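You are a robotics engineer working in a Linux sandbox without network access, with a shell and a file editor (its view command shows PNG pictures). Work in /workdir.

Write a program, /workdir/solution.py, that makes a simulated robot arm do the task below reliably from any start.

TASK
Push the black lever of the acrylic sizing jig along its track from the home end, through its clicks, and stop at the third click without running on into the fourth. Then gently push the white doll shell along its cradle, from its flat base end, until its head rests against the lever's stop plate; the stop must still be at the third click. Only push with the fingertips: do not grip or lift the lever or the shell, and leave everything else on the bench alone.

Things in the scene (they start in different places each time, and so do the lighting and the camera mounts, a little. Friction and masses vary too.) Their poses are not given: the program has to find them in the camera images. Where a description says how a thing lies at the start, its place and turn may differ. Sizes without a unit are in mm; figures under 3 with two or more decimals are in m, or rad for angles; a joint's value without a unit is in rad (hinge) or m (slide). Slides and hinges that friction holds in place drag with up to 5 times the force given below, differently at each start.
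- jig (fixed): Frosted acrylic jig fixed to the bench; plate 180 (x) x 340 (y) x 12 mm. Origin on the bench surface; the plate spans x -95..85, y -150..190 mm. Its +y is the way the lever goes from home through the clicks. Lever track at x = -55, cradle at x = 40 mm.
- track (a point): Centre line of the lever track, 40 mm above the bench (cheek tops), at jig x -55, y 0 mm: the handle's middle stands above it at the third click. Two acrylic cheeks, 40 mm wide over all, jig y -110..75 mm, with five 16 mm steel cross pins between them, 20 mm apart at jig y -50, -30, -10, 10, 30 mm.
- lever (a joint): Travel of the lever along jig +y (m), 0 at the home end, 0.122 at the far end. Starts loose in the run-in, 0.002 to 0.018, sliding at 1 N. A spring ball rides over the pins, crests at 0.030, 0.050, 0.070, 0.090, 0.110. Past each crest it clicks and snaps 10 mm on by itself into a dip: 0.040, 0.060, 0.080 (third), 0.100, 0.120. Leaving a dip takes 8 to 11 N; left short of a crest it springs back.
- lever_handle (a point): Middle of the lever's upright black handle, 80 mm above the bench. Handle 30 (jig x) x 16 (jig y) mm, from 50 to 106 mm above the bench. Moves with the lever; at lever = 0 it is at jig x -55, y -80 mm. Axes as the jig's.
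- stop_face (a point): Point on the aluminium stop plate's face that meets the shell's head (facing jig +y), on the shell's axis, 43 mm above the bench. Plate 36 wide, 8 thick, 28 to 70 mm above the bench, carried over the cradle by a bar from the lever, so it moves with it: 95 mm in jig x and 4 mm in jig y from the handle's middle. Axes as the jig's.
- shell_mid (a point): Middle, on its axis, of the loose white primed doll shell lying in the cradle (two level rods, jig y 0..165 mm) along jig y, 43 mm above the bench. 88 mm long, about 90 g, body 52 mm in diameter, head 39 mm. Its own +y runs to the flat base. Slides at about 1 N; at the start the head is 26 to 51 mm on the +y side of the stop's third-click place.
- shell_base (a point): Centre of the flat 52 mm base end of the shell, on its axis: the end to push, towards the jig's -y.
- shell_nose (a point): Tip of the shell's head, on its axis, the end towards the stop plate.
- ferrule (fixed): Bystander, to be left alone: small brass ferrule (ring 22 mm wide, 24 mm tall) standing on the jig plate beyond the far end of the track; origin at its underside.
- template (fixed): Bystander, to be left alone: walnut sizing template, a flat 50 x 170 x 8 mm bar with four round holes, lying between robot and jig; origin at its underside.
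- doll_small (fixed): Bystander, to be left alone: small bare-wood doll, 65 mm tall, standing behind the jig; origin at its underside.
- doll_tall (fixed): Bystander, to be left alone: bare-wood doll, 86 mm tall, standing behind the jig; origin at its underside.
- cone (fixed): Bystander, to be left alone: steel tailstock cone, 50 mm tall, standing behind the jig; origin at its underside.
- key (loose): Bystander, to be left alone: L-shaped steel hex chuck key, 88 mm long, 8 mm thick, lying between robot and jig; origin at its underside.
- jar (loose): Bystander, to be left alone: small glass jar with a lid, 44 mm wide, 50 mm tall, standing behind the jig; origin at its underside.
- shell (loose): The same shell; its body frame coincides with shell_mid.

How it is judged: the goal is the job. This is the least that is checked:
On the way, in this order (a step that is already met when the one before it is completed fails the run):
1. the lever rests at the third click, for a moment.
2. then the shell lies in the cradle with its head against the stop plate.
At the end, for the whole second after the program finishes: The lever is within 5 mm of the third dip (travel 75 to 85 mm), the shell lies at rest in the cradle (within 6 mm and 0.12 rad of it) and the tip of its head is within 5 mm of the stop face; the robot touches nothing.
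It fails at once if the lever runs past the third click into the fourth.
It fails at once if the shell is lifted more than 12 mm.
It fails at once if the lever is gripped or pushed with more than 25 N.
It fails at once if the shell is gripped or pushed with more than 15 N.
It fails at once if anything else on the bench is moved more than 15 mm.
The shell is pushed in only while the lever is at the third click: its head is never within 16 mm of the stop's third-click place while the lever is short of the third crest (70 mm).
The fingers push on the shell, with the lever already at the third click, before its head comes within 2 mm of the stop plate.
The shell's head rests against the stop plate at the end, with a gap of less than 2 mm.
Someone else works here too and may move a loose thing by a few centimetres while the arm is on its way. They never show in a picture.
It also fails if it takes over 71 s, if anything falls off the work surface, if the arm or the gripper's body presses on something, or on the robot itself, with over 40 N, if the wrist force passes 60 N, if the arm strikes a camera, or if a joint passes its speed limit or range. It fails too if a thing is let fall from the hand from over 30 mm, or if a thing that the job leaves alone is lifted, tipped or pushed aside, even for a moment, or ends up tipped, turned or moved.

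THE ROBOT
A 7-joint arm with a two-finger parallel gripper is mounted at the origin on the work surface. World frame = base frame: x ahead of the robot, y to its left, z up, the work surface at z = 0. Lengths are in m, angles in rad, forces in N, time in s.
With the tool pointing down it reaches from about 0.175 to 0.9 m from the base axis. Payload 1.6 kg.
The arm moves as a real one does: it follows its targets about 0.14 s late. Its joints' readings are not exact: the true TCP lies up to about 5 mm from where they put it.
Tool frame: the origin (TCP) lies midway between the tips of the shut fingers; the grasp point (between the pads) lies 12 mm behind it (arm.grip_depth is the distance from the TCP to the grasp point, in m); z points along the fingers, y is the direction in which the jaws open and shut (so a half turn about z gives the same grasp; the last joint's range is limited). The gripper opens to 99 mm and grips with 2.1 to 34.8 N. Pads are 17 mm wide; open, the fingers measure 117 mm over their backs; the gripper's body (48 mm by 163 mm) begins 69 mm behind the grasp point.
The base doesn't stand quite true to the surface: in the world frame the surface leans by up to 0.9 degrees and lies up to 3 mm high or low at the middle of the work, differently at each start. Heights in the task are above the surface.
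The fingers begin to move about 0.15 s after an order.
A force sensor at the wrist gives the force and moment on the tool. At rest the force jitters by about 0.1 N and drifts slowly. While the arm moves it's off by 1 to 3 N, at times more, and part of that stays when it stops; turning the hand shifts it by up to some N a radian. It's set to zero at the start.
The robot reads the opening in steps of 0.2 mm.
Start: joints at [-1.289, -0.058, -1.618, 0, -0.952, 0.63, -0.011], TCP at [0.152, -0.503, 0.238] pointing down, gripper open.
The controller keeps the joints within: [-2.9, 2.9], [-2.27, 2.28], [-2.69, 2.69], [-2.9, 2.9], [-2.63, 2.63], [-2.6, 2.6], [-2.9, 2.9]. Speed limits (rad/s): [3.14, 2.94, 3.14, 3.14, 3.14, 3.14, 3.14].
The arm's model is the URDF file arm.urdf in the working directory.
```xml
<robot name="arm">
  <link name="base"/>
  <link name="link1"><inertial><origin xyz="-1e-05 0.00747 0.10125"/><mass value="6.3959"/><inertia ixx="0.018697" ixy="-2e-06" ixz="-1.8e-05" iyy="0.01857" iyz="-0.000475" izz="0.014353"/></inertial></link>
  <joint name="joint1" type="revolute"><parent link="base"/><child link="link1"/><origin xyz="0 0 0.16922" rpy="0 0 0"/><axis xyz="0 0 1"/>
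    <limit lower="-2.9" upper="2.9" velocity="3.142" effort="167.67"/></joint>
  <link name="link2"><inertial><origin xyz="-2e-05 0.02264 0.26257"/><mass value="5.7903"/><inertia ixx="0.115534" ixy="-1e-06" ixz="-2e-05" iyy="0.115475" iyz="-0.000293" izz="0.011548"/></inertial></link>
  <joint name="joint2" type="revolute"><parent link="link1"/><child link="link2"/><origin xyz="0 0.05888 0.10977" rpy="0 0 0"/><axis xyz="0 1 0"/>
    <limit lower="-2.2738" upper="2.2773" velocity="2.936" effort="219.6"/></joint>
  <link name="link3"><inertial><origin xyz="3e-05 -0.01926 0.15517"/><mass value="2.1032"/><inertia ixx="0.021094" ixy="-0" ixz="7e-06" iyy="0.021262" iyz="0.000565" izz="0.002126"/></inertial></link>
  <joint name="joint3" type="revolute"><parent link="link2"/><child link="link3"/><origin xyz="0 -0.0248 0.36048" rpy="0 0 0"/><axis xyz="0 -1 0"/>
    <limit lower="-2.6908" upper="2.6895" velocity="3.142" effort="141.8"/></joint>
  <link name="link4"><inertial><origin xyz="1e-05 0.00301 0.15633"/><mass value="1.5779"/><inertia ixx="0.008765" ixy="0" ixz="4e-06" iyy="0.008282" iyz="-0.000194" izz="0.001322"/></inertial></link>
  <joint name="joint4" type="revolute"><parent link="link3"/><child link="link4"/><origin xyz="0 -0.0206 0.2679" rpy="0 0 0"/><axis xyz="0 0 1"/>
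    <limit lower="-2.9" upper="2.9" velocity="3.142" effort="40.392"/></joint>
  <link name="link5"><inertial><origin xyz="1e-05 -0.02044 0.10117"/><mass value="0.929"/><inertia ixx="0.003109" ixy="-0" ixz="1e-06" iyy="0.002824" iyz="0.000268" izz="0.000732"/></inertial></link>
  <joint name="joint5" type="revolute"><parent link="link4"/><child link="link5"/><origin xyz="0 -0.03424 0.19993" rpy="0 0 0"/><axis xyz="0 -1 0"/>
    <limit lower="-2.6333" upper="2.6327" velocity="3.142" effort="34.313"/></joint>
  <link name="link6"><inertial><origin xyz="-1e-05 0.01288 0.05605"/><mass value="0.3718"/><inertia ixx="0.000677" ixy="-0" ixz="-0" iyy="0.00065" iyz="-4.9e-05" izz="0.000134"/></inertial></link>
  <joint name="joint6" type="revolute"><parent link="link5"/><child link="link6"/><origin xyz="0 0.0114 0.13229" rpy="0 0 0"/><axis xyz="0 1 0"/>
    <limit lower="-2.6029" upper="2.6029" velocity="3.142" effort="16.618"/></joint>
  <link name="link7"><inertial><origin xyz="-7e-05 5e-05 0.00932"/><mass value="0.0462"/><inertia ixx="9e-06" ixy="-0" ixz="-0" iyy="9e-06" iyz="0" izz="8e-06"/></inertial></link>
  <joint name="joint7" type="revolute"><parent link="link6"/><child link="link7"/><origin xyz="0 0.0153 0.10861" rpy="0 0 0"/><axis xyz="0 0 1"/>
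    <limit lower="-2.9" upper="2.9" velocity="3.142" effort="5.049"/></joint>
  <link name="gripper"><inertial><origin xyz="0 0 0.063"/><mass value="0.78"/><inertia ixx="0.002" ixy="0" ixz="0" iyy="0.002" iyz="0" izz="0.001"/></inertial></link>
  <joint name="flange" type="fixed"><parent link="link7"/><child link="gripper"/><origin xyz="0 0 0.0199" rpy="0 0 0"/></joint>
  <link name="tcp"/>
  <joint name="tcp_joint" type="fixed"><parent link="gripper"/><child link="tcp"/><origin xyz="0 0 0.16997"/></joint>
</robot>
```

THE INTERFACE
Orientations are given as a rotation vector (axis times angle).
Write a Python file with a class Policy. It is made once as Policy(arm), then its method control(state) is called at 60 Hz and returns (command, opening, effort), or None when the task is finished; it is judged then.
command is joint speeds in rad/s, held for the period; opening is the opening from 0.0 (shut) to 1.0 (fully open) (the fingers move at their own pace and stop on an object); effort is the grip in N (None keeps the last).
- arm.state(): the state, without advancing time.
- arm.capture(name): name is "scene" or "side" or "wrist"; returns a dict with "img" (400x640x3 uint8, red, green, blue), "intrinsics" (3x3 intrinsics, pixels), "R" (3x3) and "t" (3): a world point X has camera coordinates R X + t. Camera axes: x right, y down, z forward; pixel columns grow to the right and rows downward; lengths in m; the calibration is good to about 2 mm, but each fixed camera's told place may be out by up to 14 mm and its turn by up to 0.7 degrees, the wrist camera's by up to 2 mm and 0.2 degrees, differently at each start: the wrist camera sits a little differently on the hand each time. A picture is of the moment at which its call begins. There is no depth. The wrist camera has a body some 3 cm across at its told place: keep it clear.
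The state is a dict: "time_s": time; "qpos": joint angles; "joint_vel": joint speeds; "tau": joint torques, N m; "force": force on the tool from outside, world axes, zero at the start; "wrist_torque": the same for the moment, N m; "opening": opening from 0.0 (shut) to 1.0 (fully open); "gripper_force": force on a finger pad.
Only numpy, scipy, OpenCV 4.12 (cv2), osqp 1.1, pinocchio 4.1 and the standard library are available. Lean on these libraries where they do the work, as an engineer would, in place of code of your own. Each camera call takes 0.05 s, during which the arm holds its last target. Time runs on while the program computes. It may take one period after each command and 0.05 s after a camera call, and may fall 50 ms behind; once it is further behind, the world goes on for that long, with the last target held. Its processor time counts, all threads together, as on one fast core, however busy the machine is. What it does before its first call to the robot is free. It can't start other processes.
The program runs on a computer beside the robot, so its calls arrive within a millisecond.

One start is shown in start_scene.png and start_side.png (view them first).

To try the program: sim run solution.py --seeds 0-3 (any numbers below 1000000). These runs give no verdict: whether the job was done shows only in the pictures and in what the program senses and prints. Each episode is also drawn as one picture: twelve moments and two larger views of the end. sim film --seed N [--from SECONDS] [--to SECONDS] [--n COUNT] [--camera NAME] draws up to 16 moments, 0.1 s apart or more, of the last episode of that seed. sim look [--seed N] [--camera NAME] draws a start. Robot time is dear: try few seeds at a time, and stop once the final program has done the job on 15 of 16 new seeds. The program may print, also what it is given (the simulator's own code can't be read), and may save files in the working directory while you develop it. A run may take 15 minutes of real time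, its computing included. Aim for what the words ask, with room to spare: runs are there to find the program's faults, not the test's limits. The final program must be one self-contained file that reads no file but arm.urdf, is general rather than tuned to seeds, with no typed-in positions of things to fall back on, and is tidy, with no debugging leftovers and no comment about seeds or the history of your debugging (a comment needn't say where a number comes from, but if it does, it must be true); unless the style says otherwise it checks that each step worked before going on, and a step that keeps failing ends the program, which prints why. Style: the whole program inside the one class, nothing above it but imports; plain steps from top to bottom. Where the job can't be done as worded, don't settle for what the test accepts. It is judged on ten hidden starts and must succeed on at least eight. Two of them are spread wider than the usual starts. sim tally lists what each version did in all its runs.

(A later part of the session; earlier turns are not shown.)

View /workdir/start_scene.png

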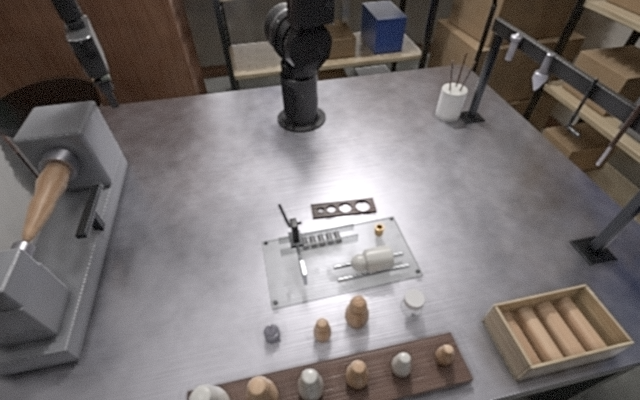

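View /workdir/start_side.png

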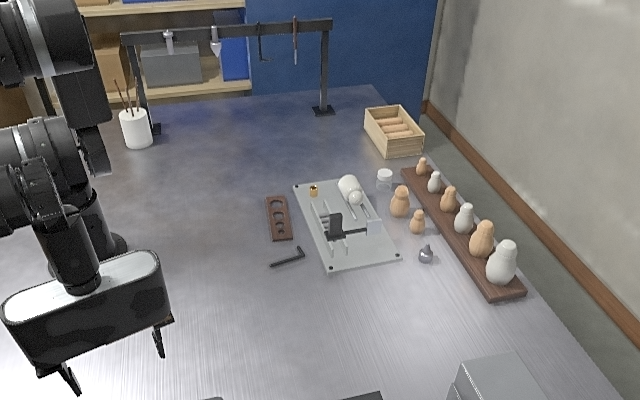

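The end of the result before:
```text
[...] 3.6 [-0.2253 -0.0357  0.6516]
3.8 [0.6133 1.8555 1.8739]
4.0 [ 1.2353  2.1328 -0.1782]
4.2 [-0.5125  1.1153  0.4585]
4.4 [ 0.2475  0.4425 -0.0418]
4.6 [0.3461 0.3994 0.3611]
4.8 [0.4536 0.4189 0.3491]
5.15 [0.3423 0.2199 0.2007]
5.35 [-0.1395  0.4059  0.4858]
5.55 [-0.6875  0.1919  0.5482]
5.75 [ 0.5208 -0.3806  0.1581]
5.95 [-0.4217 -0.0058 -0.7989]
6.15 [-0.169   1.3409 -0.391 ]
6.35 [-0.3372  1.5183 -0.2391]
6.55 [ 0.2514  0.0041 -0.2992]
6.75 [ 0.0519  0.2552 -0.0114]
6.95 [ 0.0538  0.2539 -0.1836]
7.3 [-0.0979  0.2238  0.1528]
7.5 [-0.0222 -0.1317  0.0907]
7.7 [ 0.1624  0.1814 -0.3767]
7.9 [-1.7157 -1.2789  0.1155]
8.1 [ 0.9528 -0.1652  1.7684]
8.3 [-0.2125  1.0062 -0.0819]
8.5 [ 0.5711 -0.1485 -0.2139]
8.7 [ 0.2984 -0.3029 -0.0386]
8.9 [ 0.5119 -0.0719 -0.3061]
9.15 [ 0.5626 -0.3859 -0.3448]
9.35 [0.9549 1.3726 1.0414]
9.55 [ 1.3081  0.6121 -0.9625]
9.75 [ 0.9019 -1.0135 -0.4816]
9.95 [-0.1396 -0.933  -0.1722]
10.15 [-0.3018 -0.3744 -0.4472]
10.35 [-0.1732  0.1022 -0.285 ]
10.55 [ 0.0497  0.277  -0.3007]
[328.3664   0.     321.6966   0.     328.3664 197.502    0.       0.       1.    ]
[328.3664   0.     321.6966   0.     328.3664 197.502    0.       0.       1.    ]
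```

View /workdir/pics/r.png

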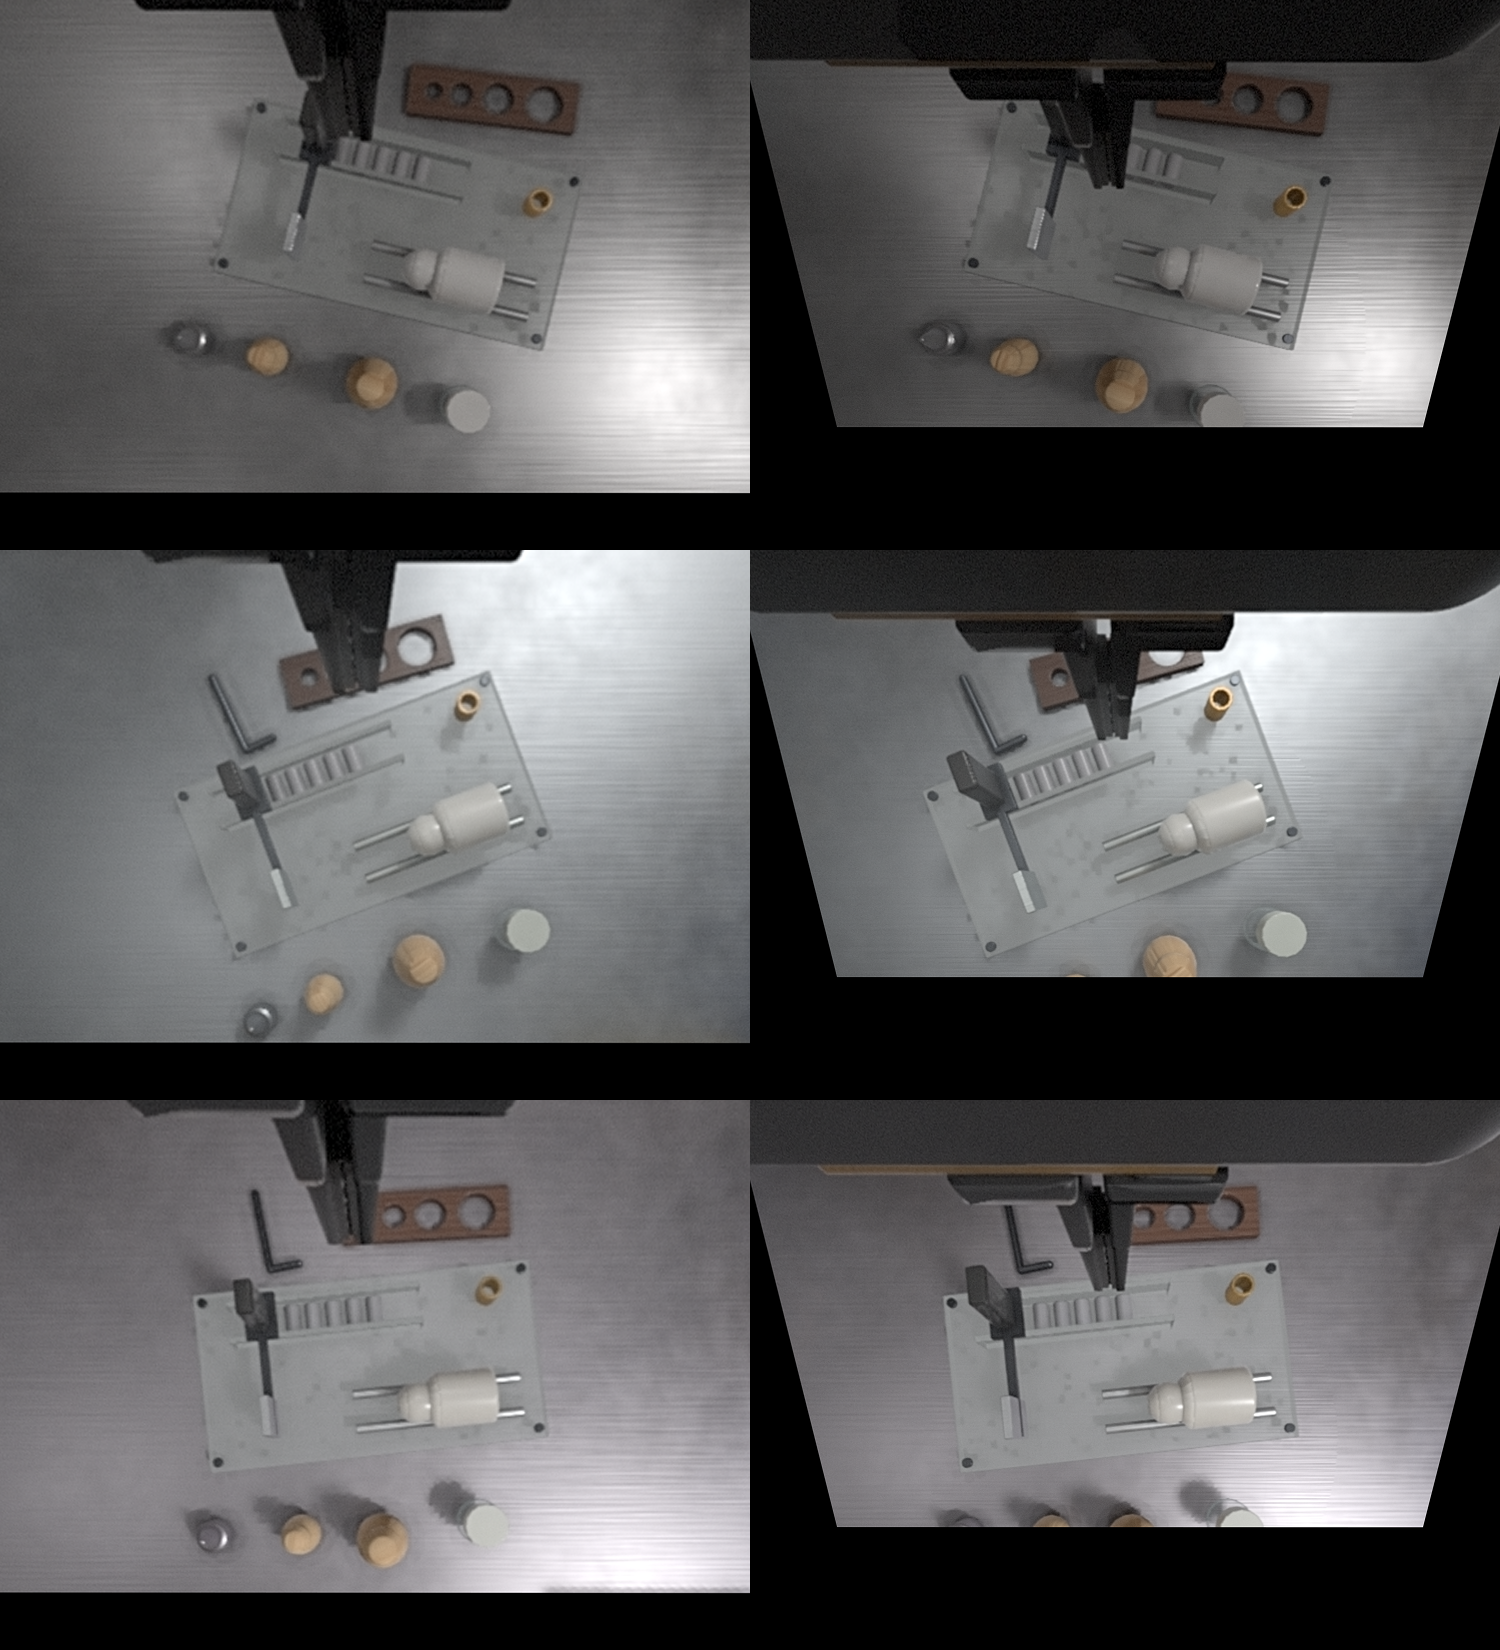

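```bash
cd /workdir; cat > solution.py <<'E'
import itertools

import cv2
import numpy as np
import pinocchio as pin
from scipy.optimize import least_squares


class Policy:
    """Clicks the jig's lever to its third dip, then slides the shell up to the stop plate.

    The job is the list of steps in run(), a generator of joint speeds. Both pushes are made with
    the back of a shut fingertip. Lengths are in m, and in the jig's frame unless said otherwise.
    """

    class Failed(Exception):
        """A step did not work; the message says why."""

    DT = 1 / 60

    # The jig.
    SCREWS = np.array([[x, y, 0.014] for x in (-0.085, 0.075) for y in (-0.140, 0.180)])
    TRACK_X = -0.055
    HANDLE_HOME_Y = -0.080
    HANDLE_HALF = 0.008
    CRESTS = (0.030, 0.050, 0.070)
    THIRD_DIP = 0.080
    STOP_FACE = 0.004
    CRADLE_X = 0.040
    SHELL_Z = 0.043
    SHELL_LENGTH = 0.088

    def __init__(self, arm):
        cv2.setNumThreads(1)
        self.arm = arm
        self.model = pin.buildModelFromUrdf("arm.urdf")
        self.data = self.model.createData()
        self.tcp = self.model.getFrameId("tcp")
        self.jig = pin.SE3.Identity()

    # ------------------------------------------------------------------ vision

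    @staticmethod
    def project(shot, pose, points):
        """Pixels of points given in the frame `pose`."""
        world = points @ pose.rotation.T + pose.translation
        rays = (world @ np.transpose(shot["R"]) + shot["t"]) @ np.transpose(shot["intrinsics"])
        return rays[..., :2] / rays[..., 2:]

    def spot_map(self, shot, pose, xs, ys):
        """How much darker than all around it a screw-sized spot is, on a grid at screw height."""
        grid = np.stack(np.meshgrid(xs, ys, self.SCREWS[0, 2], indexing="ij"), -1)[:, :, 0]
        pixels = self.project(shot, pose, grid).astype(np.float32)
        grey = np.log(cv2.cvtColor(shot["img"], cv2.COLOR_RGB2GRAY).astype(np.float32) + 20)
        plan = cv2.remap(grey, pixels, None, cv2.INTER_LINEAR, borderMode=cv2.BORDER_REPLICATE)
        step = xs[1] - xs[0]
        centre = cv2.GaussianBlur(plan, None, 0.0022 / step)
        size = 2 * round(0.008 / step) + 1
        ring = cv2.circle(np.zeros((size, size), np.uint8), (size // 2, size // 2), size // 2, 1)
        return cv2.erode(cv2.GaussianBlur(plan, None, 0.001 / step), ring) - centre

    def search_jig(self, shots):
        """Rough jig pose: where four dark spots form the rectangle of the corner screws."""
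        step = 0.002
        xs, ys = np.arange(0.15, 1.0, step), np.arange(-0.5, 0.5, step)
        spots = np.max([self.spot_map(s, pin.SE3.Identity(), xs, ys) for s in shots], axis=0)
        spots = cv2.dilate(np.clip(spots, 0, 0.2), np.ones((3, 3)))
        best = (-1.0, None)
        for yaw in np.radians(np.arange(-80, 80)):
            turn = pin.rpy.rpyToMatrix(0, 0, yaw)
            shifts = np.round(self.SCREWS @ turn.T / step).astype(int)
            score = sum(np.roll(spots, (-i, -j), (0, 1)) for i, j, _ in shifts)
            i, j = np.unravel_index(score.argmax(), score.shape)
            if score[i, j] > best[0]:
                best = (score[i, j], pin.SE3(turn, np.array([xs[i], ys[j], 0])))
        return best[1]

    def fit_jig(self, shots, rough):
        """Jig pose fitted to the screws seen near `rough`; None if they do not bear it out."""
        offsets = np.arange(-24, 25) * 0.0005
        seen = []
        for shot, (k, screw) in itertools.product(shots, enumerate(self.SCREWS)):
            wide = np.arange(-48, 49) * 0.0005
            spots = self.spot_map(shot, rough, screw[0] + wide, screw[1] + wide)[24:-24, 24:-24]
            if spots.max() > 0.08:
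                weights = np.clip(spots - 0.5 * spots.max(), 0, None)
                shift = np.array([offsets @ weights.sum(1), offsets @ weights.sum(0), 0])
                seen.append((shot, k, self.project(shot, rough, screw + shift / weights.sum())))
        if len({k for _, k, _ in seen}) < 3:
            return None

        def pose(v):
            return pin.SE3(pin.rpy.rpyToMatrix(*v[3:]), v[:3].copy())

        def misses(v):
            return np.array([self.project(s, pose(v), self.SCREWS[k]) - uv for s, k, uv in seen])

        def cost(v):
            return np.r_[misses(v).ravel(), v[2] / 0.01, v[3:5] / 0.015]

        start = np.r_[rough.translation, pin.rpy.matrixToRpy(rough.rotation)]
        fit = least_squares(cost, start, loss="soft_l1", x_scale=0.01).x
        good = np.linalg.norm(misses(fit), axis=1) < 2.5
        print(fit, np.linalg.norm(misses(fit), axis=1))
        if len({k for (_, k, _), ok in zip(seen, good) if ok}) < 3 or good.mean() < 0.7:
            return None
        return pose(fit)
E
cat > t1.py <<'E'
import pickle,cv2,numpy as np,time
np.set_printoptions(precision=4,suppress=True,linewidth=150)
from solution import Policy
P=Policy(None)
rows=[]
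for k in range(3):
    sh,log=pickle.load(open(f'data/p1_{k}.pkl','rb'))
    w=[c for c in sh if c['name']=='wrist'][1:]
    t=time.time(); r=P.search_jig(w[:1]); print(time.time()-t,r.translation)
    for c in w: P.fit_jig([c],r)
    J=P.fit_jig(w,r)
    row=[]
    for c,z,xr,yr in [(w[2],0.043,(0.0,0.08),(0.0,0.18)),(w[2],0.055,(-0.09,0.07),(-0.12,-0.03)),(w[3],0.055,(-0.09,0.07),(-0.12,-0.03))]:
        xs=np.arange(-0.09,0.085,0.0004); ys=np.arange(*yr,0.0004)
        g=np.stack(np.meshgrid(xs,ys,z,indexing='ij'),-1)[:,:,0]
        im=cv2.remap(c['img'],P.project(c,J,g).astype(np.float32),None,cv2.INTER_CUBIC)[:,:,::-1].copy()
        for i in range(0,len(xs),25): im[i,::5]=(0,0,255)
        for i in range(0,len(ys),25): im[::5,i]=(0,0,255)
        row.append(im)
        print('cam',J.actInv(-c['R'].T@c['t']))
    rows.append(np.hstack(row))
cv2.imwrite('pics/r.png',cv2.resize(np.vstack(rows),None,fx=1.3,fy=1.3))
E
python3 t1.py
```

View /workdir/pics/r.png

```text
0.058683156967163086 [0.522 0.028 0.   ]
[ 0.5233  0.0273  0.0015  0.0041 -0.0008 -0.2362] [0.314  0.339  0.1971 0.1899]
[ 0.5227  0.0264 -0.0002  0.0186  0.0017 -0.2395] [0.6837 0.9082 0.3672 0.5433]
[ 0.5224  0.0283  0.0018  0.0047  0.0029 -0.237 ] [0.1558 0.0575 0.1287]
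[ 0.5227  0.0266  0.0008  0.0025  0.0147 -0.2382] [0.3    0.1268 0.2591]
[ 0.5226  0.0273  0.0007  0.0044  0.0089 -0.2373] [0.6022 0.1863 0.4402 0.5921 2.1929 0.6394 0.4006 0.7079 1.5878 0.7212 1.5991 0.0315 0.7168 1.7345]
cam [0.0778 0.1242 0.2999]
cam [0.0778 0.1242 0.2999]
cam [ 0.1005 -0.0549  0.3006]
0.04793834686279297 [ 0.576 -0.004  0.   ]
[ 0.5761 -0.0046  0.0017 -0.0006  0.0012  0.3647] [0.1522 0.1138 0.0585]
[ 0.5759 -0.0046  0.0016 -0.0006  0.0032  0.3649] [0.1803 0.1525 0.0807]
[ 0.5761 -0.0052  0.0016 -0.0062 -0.0048  0.3641] [0.1827 0.4939 0.3571]
[ 0.5759 -0.0045  0.0008 -0.0036  0.0025  0.3654] [0.3675 0.2659 0.294  0.5546 0.2336 0.4713 0.969  0.8612 1.1774 1.1003 0.2227]
cam [0.0968 0.1032 0.3003]
cam [0.0968 0.1032 0.3003]
cam [ 0.014  -0.0573  0.2991]
0.04965662956237793 [0.57 0.   0.  ]
[ 0.5724  0.0001  0.0014  0.0015 -0.005   0.1079] [0.3405 0.1694 0.4069 0.2955]
[ 0.5725 -0.      0.0015  0.0021 -0.0135  0.1081] [0.3222 0.2032 0.3755 0.3137]
[ 0.5726 -0.0008  0.0015  0.0031 -0.0153  0.1081] [0.2379 0.2071 0.2746 0.2683]
[ 0.5725 -0.      0.0016 -0.0002 -0.0168  0.1085] [0.2945 0.1875 0.1268 0.2291 0.3803 0.0894 0.2095 0.3233 0.7    0.6836 0.5888 0.4533 1.0652 0.341 ]
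cam [0.0757 0.1208 0.2977]
cam [0.0757 0.1208 0.2977]
cam [ 0.0365 -0.0554  0.2979]
```

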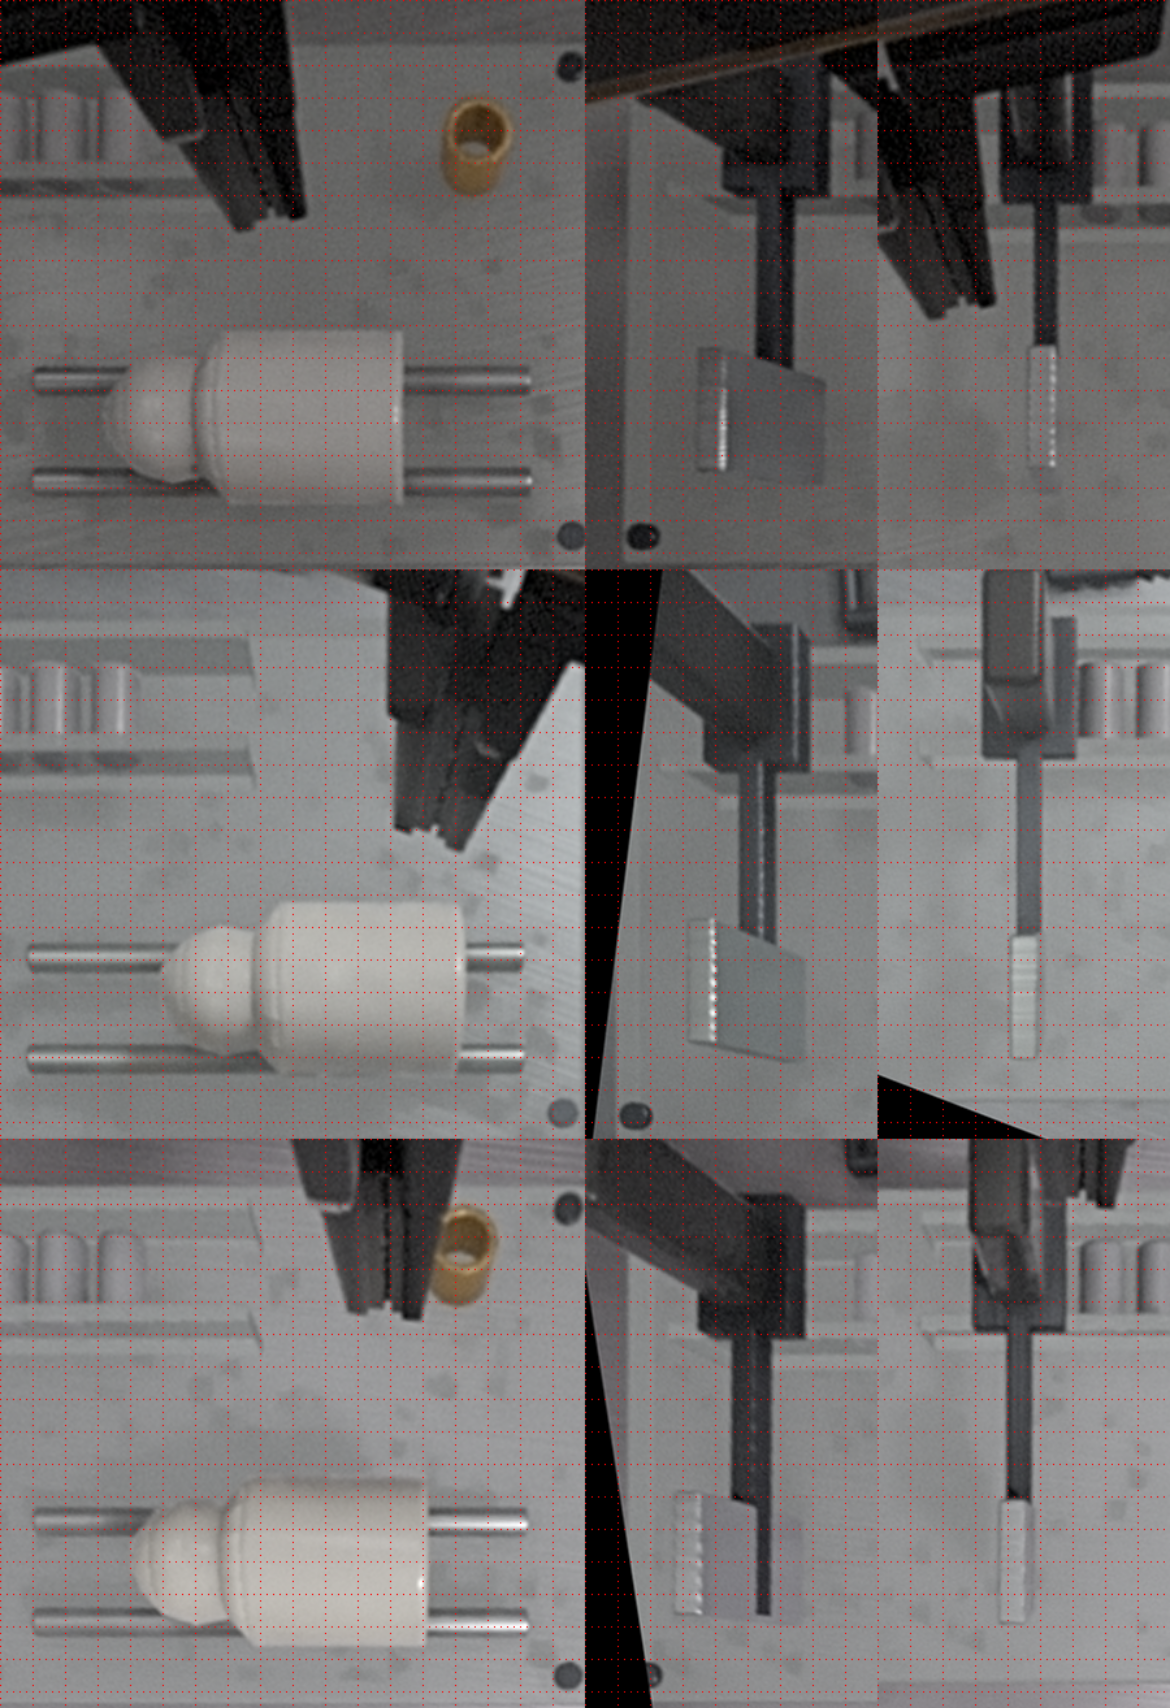

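```bash
cd /workdir; python3 - <<'E'
s=open('solution.py').read()
s=s.replace("        print(fit, np.linalg.norm(misses(fit), axis=1))\n","")
vis=s[s.index("    # ------------------------------------------------------------------ vision"):]
head='''import itertools

import cv2
import numpy as np
import pinocchio as pin
from scipy.optimize import least_squares


class Policy:
    """Clicks the jig's lever to its third dip, then slides the shell up to the stop plate.

    The job is the list of steps in run(), a generator of joint speeds. Both pushes are made with
    the back of a shut fingertip. Lengths are in m, and in the jig's frame unless said otherwise.
    """

    class Failed(Exception):
        """A step did not work; the message says why."""

    DT = 1 / 60
    TRIES = 3

    # The jig and the shell.
    SCREWS = np.array([[x, y, 0.014] for x in (-0.085, 0.075) for y in (-0.140, 0.180)])
    TRACK_X = -0.055
    HANDLE_HOME_Y = -0.080
    HANDLE_HALF = 0.008
    HANDLE_Z = 0.080
    BAR_Z = 0.045
    CRESTS = (0.030, 0.050, 0.070)
    THIRD_DIP = 0.080
    STOP_HALF = 0.004
    CRADLE_X = 0.040
    SHELL_Z = 0.043
    SHELL_LENGTH = 0.088
    # The shell's body and head, each as (distance from the base, radius) rings.
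    SHELL_RINGS = (((0.0, 0.026), (0.052, 0.026), (0.059, 0.021)),
                   ((0.062, 0.016), (0.070, 0.0195), (0.078, 0.017), (0.085, 0.010), (0.088, 0.003)))

    # The hand.
    FINGER_HALF = 0.008
    LEAN = np.radians(15)
    SAFE_Z = 0.160

    def __init__(self, arm):
        cv2.setNumThreads(1)
        self.arm = arm
        self.model = pin.buildModelFromUrdf("arm.urdf")
        self.data = self.model.createData()
        self.tcp = self.model.getFrameId("tcp")
        self.state = None
        self.target = None
        self.jig = pin.SE3.Identity()
        self.steps = self.run()

    def control(self, state):
        self.state = state
        if self.target is None:
            self.target = np.array(state["qpos"], float)
        try:
            speeds = next(self.steps, None)
        except self.Failed as why:
            print(f"Stopped: {why}")
            return None
        if speeds is None:
            return None
        self.target += speeds * self.DT
        return speeds, 0.0, 15.0

    # ------------------------------------------------------------------ the job

    def run(self):
        start = self.fk(self.target)
        yield from self.move(pin.SE3(start.rotation, start.translation + [0, 0.03, 0.12]))
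        overview = []
        for x, y in ((0.55, -0.05), (0.57, 0.07)):
            overview.append((yield from self.look(x, y, 0.36)))
        self.jig = self.fit_jig(overview, self.search_jig(overview))
        shots = []
        for y in (0.10, 0.02, -0.06):
            shots.append((yield from self.look(-0.02, y)))
        self.jig = self.fit_jig(shots, self.jig)
        print(self.jig.translation, pin.rpy.matrixToRpy(self.jig.rotation))
        travel = self.measure_lever(shots[-1])
        print("lever", travel, "shell", self.measure_shell(shots[0]))

        def lever_pose(t, z=self.HANDLE_Z):
            return self.hand(self.TRACK_X, self.HANDLE_HOME_Y + t - self.HANDLE_HALF - self.FINGER_HALF, z, self.LEAN)
        yield from self.move(lever_pose(travel - 0.018, 0.13))
        yield from self.move(lever_pose(travel - 0.018), 0.08)
        yield from self.rest(0.4)
        self.mark = "lever"
        yield from self.push(lever_pose(0.076), 0.015, 20)
        yield from self.rest(0.4)
        self.mark = None
        yield from self.move(lever_pose(0.060), 0.05)
        yield from self.move(lever_pose(0.060, self.SAFE_Z))
        shot = yield from self.look(-0.02, 0.0)
        travel = self.measure_lever(shot)
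        shot = yield from self.look(-0.02, 0.10)
        base = self.measure_shell(shot)
        print("lever", travel, "shell", base)

        def shell_pose(b, z=self.SHELL_Z - 0.003):
            return self.hand(self.CRADLE_X, b + self.FINGER_HALF, z, -self.LEAN)
        yield from self.move(shell_pose(base + 0.04, 0.13))
        yield from self.move(shell_pose(base + 0.04), 0.1)
        yield from self.rest(0.4)
        self.mark = "shell"
        yield from self.push(shell_pose(0.102), 0.025, 6)
        yield from self.push(shell_pose(0.088), 0.005, 5)
        yield from self.rest(0.6)
        self.mark = None
        yield from self.move(shell_pose(0.11), 0.03)
        yield from self.move(shell_pose(0.11, self.SAFE_Z))
        shot = yield from self.look(-0.02, 0.04)
        print("lever", self.measure_lever(shot), "shell", self.measure_shell(shot))

    def push(self, goal, speed, limit):
        start = self.fk(self.target)
        way = goal.translation - start.translation
        n = int(np.linalg.norm(way) / speed / self.DT) + 1
        zero = self.state["force"]
        for i in range(1, n + 1):
            yield self.speeds_to(pin.SE3(goal.rotation, start.translation + way * i / n))
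            if (zero - self.state["force"]) @ way / np.linalg.norm(way) > limit:
                return

    # ------------------------------------------------------------------ motion

    def fk(self, joints):
        pin.framesForwardKinematics(self.model, self.data, np.asarray(joints))
        return self.data.oMf[self.tcp].copy()

    def hand(self, x, y, z, lean=0.0):
        """World pose of the tool at a jig point: fingers down, their tips leaning towards +y."""
        turn = pin.rpy.rpyToMatrix(lean, 0, 0) @ np.diag([-1.0, 1.0, -1.0])
        return self.jig * pin.SE3(turn, np.array([x, y, z]))

    def speeds_to(self, pose):
        """Joint speeds that take the arm's target to a nearby pose, keeping the forearm untwisted."""
        now = self.fk(self.target)
        error = np.r_[pose.translation - now.translation, pin.log3(pose.rotation @ now.rotation.T)]
        jacobian = pin.computeFrameJacobian(self.model, self.data, self.target, self.tcp,
                                            pin.LOCAL_WORLD_ALIGNED)
        inverse = np.linalg.pinv(jacobian, rcond=1e-3)
        untwist = np.zeros(7)
        untwist[3] = -self.target[3]
        speeds = inverse @ error / self.DT + (np.eye(7) - inverse @ jacobian) @ untwist
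        return speeds / max(1.0, np.abs(speeds).max() / 2.0)

    def move(self, goal, speed=0.25):
        """Smooth straight move of the tool, at a mean speed of at most `speed`."""
        start = self.fk(self.target)
        way = goal.translation - start.translation
        turn = pin.log3(goal.rotation @ start.rotation.T)
        duration = max(0.6, np.linalg.norm(way) / speed, np.linalg.norm(turn) / 0.6)
        for u in np.linspace(0, 1, round(duration / self.DT) + 1)[1:]:
            share = u ** 3 * (10 - 15 * u + 6 * u * u)
            yield self.speeds_to(pin.SE3(pin.exp3(share * turn) @ start.rotation,
                                         start.translation + share * way))

    def rest(self, duration):
        for _ in range(round(duration / self.DT)):
            yield np.zeros(7)

    def look(self, x, y, z=SAFE_Z):
        """Wrist picture taken with the tool at rest above a point."""
        yield from self.move(self.hand(x, y, z))
        yield from self.rest(0.35)
        return self.arm.capture("wrist")

'''
tail='''
    def measure_lever(self, shot):
        """The lever's travel, from the dark bar that carries the stop plate; None if unseen."""
        step = 0.00025
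        travels = np.arange(-0.020, 0.140, step)
        grid = np.stack(np.meshgrid(np.linspace(-0.022, 0.010, 33), self.HANDLE_HOME_Y + travels,
                                    self.BAR_Z, indexing="ij"), -1)[:, :, 0]
        pixels = self.project(shot, self.jig, grid).astype(np.float32)
        grey = np.log(cv2.cvtColor(shot["img"], cv2.COLOR_RGB2GRAY).astype(np.float32) + 20)
        profile = np.median(cv2.remap(grey, pixels, None, cv2.INTER_LINEAR), axis=0)
        middle = uniform_filter1d(profile, round(0.007 / step) | 1)
        flank, reach = uniform_filter1d(profile, round(0.003 / step) | 1), round(0.007 / step)
        darkness = np.minimum(np.roll(flank, reach), np.roll(flank, -reach)) - middle
        self.dbg = darkness
        return travels[darkness.argmax()] if darkness.max() > 0.08 else None

    def measure_shell(self, shot):
        """Jig y of the shell's base, from its outline slid along the cradle; None if unseen."""
        image = cv2.GaussianBlur(np.log(shot["img"].astype(np.float32) + 20), None, 0.8)
        bases = np.arange(0.060, 0.200, 0.0005)
        angles = np.linspace(0, 2 * np.pi, 40, endpoint=False)
        scores = []
        for base in bases:
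            body, head = (cv2.convexHull(self.project(shot, self.jig, np.concatenate([
                np.c_[self.CRADLE_X + r * np.cos(angles), np.full(40, base - along),
                      self.SHELL_Z + r * np.sin(angles)] for along, r in rings])).astype(np.float32))[:, 0]
                for rings in self.SHELL_RINGS)
            scores.append(np.mean(np.r_[self.edge_steps(image, body), self.edge_steps(image, head)]))
        self.dbg = np.array(scores)
        return bases[np.argmax(scores)]

    @staticmethod
    def edge_steps(image, polygon):
        """Colour steps across a polygon's outline, capped so that no strong edge decides alone."""
        closed = np.vstack([polygon, polygon[:1]])
        arc = np.r_[0, np.cumsum(np.linalg.norm(np.diff(closed, axis=0), axis=1))]
        even = np.linspace(0, arc[-1], 100, endpoint=False)
        points = np.c_[np.interp(even, arc, closed[:, 0]), np.interp(even, arc, closed[:, 1])]
        normals = (np.roll(points, -1, 0) - np.roll(points, 1, 0))[:, ::-1] * [1, -1]
        normals *= 1.5 / np.linalg.norm(normals, axis=1, keepdims=True)
        pairs = np.stack([points + normals, points - normals]).astype(np.float32)
        one, other = cv2.remap(image, pairs, None, cv2.INTER_LINEAR, borderMode=cv2.BORDER_REPLICATE)
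        return np.tanh(np.linalg.norm(one - other, axis=1) / 0.25)
'''
open('solution.py','w').write((head+vis+tail).replace("from scipy.optimize","from scipy.ndimage import uniform_filter1d\nfrom scipy.optimize"))
E
cat > wrap.txt <<'E'

import pickle, os, hashlib
_P = Policy
class _Arm:
    def __init__(s, arm): s.a=arm; s.shots=[]; s.p=None
    def capture(s, n):
        c=s.a.capture(n); s.shots.append(dict(c,time=s.p.state['time_s'],jig=s.p.jig.homogeneous.copy())); return c
    def __getattr__(s,k): return getattr(s.a,k)
class Policy(_P):
    def __init__(s, arm):
        np.set_printoptions(precision=4,suppress=True,linewidth=150)
        s._a=_Arm(arm); s._a.p=s; s._log=[]; s.mark=None
        super().__init__(s._a)
    def control(s, st):
        try: r=super().control(st)
        except Exception:
            import traceback; print(traceback.format_exc()); r=None
        s._log.append((st,s.target.copy(),s.mark))
        if r is None:
            n='data/r_'+hashlib.md5(s._a.shots[0]['img'].tobytes()).hexdigest()[:6]+'.pkl'
            pickle.dump((s._a.shots,s._log,s.jig.homogeneous),open(n,'wb')); print(n)
        return r
E
cat > t2.py <<'E'
import pickle,cv2,numpy as np,time
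np.set_printoptions(precision=4,suppress=True,linewidth=150)
from solution import Policy
P=Policy(None)
for k in range(3):
    sh,log=pickle.load(open(f'data/p1_{k}.pkl','rb'))
    w=[c for c in sh if c['name']=='wrist'][1:]
    P.jig=P.fit_jig(w,P.search_jig(w[:1]))
    for c in w:
        l=P.measure_lever(c); d=P.dbg.max(); t=time.process_time(); b=P.measure_shell(c); s=P.dbg; i=s.argmax()
        print(k,l,d,round(b,4),s.max(),np.r_[s[:max(0,i-12)],s[i+12:]].max(),np.median(s),time.process_time()-t)
E
python3 t2.py
```

```text
0 0.011250000000000027 0.5668559 0.1235 0.69622743 0.61688364 0.313298 0.07754884999999989
0 0.011500000000000028 0.578846 0.1245 0.58519936 0.49611038 0.27666694 0.0755504199999999
0 0.010750000000000027 0.57575226 0.1225 0.55579567 0.3707007 0.22022167 0.07801447000000006
0 0.011000000000000027 0.7389879 0.125 0.5065998 0.42543066 0.31272954 0.07920691999999985
1 0.0057500000000000225 0.34923315 0.14 0.5901152 0.4795462 0.28540772 0.07671691000000003
1 0.0057500000000000225 0.33063984 0.1395 0.5063898 0.3829838 0.25883397 0.07590643000000008
1 0.006000000000000023 0.30379105 0.138 0.54949176 0.38474175 0.27003294 0.07680859000000018
1 0.0057500000000000225 0.3576498 0.14 0.449052 0.3694823 0.28991657 0.07623350000000007
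2 0.0032500000000000202 0.6300068 0.1315 0.6501239 0.5231823 0.3171577 0.07892523899999992
2 0.0025000000000000196 0.67787504 0.131 0.57080066 0.45861953 0.2548714 0.07711520999999966
2 0.0032500000000000202 0.4916668 0.13 0.5979503 0.35153756 0.2135941 0.07534360000000007
2 0.0025000000000000196 0.6297393 0.1285 0.48816097 0.44237572 0.30294627 0.07560319000000026
```

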